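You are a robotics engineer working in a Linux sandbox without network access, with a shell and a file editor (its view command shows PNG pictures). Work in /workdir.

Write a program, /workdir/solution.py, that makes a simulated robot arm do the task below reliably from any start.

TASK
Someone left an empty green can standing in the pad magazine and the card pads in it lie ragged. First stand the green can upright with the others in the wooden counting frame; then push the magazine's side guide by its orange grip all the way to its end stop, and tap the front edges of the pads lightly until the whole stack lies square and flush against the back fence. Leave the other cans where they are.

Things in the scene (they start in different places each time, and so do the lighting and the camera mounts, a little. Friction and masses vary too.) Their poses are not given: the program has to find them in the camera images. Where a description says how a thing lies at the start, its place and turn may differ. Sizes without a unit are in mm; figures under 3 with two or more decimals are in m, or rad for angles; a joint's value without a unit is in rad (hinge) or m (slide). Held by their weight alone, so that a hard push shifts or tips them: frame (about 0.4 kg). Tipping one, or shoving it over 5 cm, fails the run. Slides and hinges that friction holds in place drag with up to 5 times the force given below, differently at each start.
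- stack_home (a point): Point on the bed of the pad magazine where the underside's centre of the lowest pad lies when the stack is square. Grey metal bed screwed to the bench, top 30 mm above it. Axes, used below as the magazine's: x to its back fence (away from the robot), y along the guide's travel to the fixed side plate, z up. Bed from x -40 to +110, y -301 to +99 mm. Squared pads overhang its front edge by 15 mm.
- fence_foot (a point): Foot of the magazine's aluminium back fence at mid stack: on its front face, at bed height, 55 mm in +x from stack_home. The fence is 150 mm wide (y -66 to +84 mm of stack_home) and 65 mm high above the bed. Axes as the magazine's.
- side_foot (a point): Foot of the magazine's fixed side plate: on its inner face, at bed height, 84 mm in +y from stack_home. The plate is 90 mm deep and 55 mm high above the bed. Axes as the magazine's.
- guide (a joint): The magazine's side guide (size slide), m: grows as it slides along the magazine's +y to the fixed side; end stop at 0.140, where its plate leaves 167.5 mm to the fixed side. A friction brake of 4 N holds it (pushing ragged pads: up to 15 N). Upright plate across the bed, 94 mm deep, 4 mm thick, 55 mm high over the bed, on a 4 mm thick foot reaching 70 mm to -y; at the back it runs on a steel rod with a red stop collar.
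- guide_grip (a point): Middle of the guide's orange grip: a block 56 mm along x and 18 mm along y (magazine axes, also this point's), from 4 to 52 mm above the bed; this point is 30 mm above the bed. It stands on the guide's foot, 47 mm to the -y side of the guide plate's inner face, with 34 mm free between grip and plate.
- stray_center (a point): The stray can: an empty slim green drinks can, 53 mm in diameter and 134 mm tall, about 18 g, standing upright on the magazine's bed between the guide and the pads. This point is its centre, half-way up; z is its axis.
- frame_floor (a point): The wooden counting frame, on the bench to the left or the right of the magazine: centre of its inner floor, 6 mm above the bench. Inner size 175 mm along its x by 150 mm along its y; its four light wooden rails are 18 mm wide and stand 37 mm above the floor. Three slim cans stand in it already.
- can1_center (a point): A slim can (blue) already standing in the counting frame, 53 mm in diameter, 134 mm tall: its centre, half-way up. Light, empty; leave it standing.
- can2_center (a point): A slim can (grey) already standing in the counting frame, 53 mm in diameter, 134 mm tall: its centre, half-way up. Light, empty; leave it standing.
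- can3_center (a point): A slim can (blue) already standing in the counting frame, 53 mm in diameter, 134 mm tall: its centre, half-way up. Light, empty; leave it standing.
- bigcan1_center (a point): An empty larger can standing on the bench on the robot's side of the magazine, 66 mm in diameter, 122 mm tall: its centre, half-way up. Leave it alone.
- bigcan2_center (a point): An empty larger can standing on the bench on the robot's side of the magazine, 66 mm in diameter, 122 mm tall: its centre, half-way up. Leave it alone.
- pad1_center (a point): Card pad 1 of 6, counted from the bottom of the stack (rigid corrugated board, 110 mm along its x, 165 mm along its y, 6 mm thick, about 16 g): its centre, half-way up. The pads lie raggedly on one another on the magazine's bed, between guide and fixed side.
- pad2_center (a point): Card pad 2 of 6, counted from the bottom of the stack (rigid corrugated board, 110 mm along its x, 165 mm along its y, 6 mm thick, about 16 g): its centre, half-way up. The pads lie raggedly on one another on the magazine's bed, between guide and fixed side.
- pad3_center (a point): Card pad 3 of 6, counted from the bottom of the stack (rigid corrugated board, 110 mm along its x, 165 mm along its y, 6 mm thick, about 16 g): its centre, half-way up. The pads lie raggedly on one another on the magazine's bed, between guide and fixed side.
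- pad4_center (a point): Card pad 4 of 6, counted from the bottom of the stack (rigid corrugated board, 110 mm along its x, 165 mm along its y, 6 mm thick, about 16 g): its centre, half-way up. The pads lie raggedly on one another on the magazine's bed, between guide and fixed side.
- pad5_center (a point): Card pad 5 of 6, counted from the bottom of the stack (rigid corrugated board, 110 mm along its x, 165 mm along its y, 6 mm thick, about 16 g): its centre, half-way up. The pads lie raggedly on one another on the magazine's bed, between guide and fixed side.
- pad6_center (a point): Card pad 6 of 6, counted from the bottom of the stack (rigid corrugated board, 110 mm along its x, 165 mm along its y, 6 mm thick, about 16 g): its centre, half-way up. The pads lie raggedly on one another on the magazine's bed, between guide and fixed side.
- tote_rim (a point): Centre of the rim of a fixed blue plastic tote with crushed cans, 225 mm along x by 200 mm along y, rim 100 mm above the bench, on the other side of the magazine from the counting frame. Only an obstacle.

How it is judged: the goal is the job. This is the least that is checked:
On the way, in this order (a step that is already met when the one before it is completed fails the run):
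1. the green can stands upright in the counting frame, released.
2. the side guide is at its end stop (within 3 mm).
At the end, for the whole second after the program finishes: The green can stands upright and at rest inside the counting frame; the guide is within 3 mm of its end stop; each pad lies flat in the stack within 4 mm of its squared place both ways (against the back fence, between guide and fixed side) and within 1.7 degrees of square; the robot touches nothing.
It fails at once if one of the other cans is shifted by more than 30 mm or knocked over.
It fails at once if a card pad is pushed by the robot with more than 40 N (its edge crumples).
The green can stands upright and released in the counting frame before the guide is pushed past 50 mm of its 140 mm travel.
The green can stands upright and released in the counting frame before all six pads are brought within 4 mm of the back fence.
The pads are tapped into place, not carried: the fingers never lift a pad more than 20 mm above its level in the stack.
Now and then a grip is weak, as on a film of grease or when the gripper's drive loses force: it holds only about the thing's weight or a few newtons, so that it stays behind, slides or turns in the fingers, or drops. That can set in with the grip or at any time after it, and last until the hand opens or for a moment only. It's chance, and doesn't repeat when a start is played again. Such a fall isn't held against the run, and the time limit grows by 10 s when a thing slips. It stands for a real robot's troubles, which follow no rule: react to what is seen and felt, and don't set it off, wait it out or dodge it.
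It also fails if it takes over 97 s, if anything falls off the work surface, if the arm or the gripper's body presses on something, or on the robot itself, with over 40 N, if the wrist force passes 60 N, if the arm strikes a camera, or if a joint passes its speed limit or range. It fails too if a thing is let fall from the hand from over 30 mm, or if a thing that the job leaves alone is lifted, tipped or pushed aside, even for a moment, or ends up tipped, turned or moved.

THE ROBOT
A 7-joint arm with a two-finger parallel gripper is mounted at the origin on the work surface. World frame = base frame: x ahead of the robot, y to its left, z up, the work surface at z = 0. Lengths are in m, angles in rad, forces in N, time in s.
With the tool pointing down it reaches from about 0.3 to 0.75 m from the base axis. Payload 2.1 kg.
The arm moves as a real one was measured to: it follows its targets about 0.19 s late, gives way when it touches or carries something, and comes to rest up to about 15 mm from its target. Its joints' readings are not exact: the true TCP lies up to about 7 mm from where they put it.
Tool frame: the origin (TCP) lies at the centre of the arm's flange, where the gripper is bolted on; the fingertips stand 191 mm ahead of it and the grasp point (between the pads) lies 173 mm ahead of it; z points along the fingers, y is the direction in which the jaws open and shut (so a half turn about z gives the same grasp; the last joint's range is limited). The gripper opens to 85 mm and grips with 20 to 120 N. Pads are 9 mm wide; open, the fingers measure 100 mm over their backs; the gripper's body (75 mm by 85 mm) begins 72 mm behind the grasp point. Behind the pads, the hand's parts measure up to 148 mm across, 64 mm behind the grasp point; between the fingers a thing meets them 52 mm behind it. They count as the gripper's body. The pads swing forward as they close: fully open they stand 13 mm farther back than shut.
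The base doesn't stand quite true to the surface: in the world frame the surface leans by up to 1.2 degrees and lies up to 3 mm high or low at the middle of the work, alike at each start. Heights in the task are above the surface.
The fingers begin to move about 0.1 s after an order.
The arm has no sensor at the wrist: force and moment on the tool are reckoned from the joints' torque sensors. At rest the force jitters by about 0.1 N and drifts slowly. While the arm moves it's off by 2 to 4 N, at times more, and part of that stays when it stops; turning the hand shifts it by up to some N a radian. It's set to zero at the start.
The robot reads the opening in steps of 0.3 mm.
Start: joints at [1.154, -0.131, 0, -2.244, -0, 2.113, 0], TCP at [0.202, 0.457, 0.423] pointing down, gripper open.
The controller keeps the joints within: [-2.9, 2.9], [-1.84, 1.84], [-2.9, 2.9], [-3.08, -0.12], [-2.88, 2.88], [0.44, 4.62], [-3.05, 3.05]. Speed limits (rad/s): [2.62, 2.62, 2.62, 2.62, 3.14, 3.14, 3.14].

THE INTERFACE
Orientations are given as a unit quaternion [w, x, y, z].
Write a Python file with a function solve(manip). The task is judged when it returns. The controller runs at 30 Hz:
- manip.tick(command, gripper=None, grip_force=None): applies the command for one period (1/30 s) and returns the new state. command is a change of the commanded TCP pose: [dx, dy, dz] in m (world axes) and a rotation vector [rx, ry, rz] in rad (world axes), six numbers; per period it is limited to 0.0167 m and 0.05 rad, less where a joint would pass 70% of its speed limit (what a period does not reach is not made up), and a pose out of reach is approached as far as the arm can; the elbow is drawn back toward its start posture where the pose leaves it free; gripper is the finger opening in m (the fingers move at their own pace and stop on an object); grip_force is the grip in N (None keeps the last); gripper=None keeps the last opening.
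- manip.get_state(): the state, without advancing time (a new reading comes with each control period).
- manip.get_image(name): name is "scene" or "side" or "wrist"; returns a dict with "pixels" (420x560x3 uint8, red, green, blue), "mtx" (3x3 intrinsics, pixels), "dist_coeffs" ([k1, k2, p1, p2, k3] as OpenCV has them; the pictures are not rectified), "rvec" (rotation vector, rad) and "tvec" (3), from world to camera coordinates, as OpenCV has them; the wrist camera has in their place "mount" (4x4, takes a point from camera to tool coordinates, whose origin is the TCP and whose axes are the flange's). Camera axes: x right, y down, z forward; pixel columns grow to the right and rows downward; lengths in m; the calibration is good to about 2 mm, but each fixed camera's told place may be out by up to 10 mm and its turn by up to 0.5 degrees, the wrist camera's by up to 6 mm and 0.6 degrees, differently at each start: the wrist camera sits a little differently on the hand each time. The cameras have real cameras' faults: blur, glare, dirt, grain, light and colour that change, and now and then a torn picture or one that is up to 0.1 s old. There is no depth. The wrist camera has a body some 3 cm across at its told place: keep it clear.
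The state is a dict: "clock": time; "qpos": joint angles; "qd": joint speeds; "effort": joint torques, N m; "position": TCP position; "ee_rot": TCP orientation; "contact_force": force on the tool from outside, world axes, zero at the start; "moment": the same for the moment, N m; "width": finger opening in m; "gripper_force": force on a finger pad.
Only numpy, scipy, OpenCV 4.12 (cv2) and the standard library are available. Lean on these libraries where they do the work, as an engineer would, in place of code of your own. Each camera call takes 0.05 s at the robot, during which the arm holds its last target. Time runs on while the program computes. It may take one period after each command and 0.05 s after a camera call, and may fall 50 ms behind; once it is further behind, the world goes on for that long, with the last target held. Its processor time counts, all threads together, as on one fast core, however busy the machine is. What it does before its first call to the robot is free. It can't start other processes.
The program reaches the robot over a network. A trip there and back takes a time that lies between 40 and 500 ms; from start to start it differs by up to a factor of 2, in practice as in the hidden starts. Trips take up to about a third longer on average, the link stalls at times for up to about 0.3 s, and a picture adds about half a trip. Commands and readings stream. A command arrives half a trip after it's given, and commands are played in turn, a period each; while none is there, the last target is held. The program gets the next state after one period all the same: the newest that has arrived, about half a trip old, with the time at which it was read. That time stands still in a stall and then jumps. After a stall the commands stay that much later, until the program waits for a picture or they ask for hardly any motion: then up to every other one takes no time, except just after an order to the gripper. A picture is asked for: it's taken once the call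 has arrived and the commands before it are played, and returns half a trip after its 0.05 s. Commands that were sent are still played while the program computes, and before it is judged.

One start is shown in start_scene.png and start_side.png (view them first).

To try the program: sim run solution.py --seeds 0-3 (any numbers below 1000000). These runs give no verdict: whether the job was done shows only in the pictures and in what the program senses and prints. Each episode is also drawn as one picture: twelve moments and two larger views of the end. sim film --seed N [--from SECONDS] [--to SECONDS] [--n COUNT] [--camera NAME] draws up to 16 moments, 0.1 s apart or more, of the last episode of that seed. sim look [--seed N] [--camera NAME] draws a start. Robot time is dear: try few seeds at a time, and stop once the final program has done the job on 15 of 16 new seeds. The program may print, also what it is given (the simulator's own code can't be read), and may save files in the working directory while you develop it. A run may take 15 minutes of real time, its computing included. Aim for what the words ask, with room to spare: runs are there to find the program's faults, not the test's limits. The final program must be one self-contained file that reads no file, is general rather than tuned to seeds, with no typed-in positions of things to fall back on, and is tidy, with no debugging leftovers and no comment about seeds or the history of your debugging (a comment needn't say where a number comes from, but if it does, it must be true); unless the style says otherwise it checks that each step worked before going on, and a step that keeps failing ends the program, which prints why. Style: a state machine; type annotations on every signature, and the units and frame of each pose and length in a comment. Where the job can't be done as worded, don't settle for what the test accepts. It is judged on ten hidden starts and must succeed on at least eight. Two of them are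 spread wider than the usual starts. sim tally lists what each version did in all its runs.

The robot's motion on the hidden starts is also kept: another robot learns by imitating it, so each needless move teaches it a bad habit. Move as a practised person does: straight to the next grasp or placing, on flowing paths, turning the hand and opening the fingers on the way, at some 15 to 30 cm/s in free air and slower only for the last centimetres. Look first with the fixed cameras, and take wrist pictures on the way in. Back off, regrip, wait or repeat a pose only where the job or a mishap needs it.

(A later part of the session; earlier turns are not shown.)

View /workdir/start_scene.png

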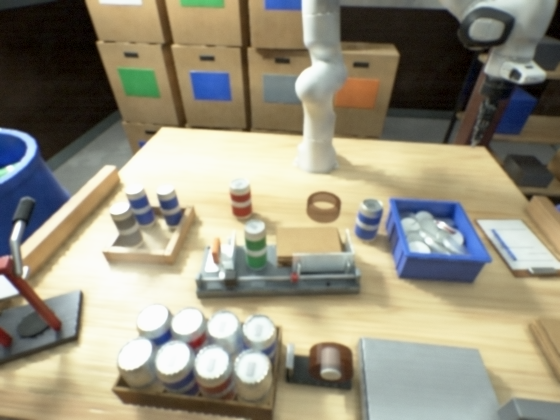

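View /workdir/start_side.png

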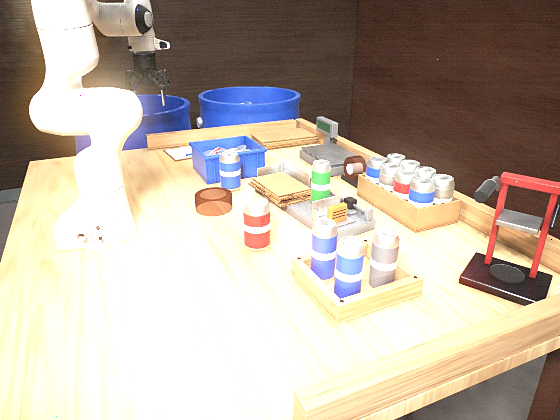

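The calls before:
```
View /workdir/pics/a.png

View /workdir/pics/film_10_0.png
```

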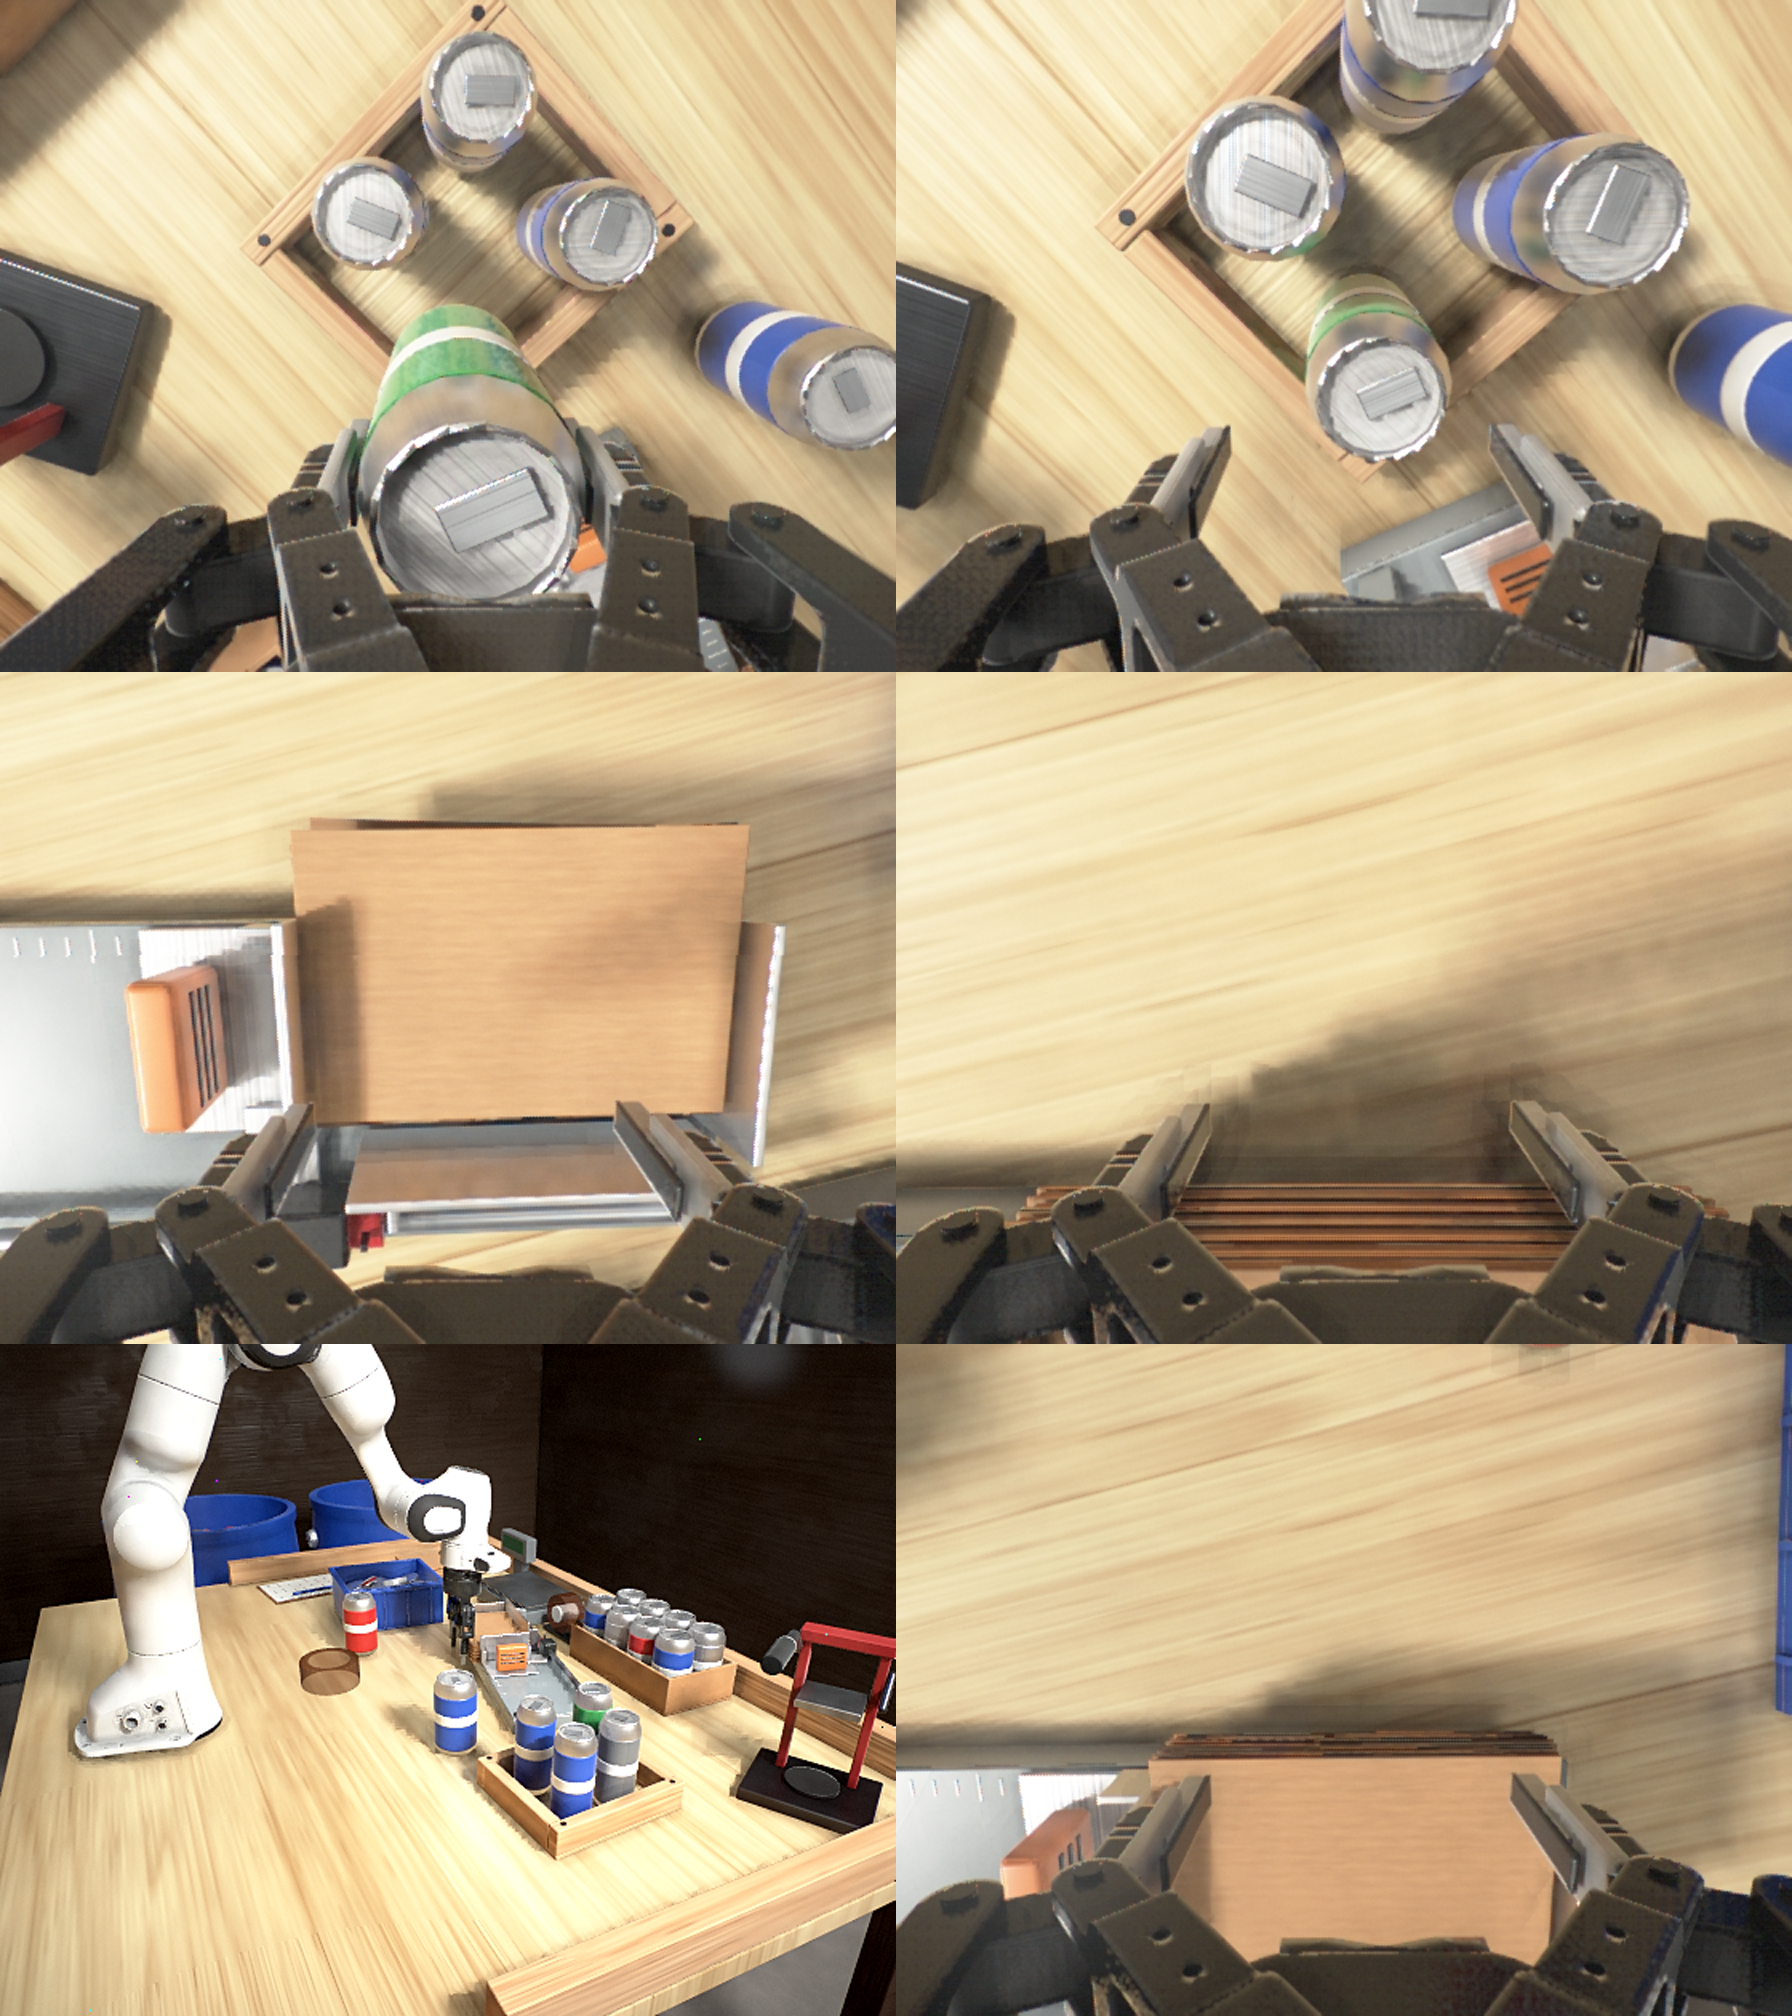

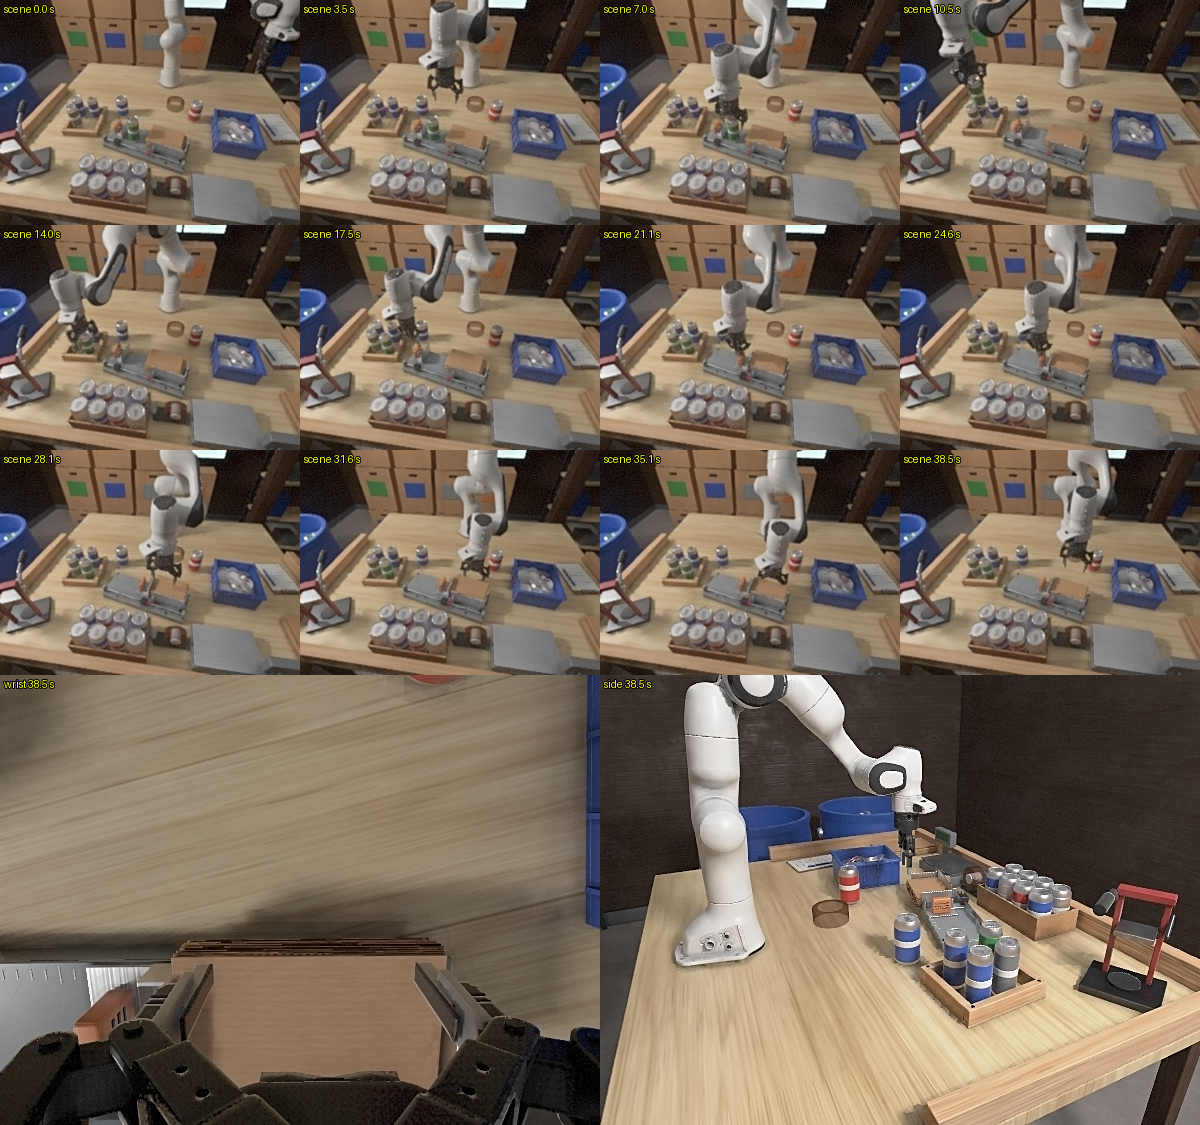

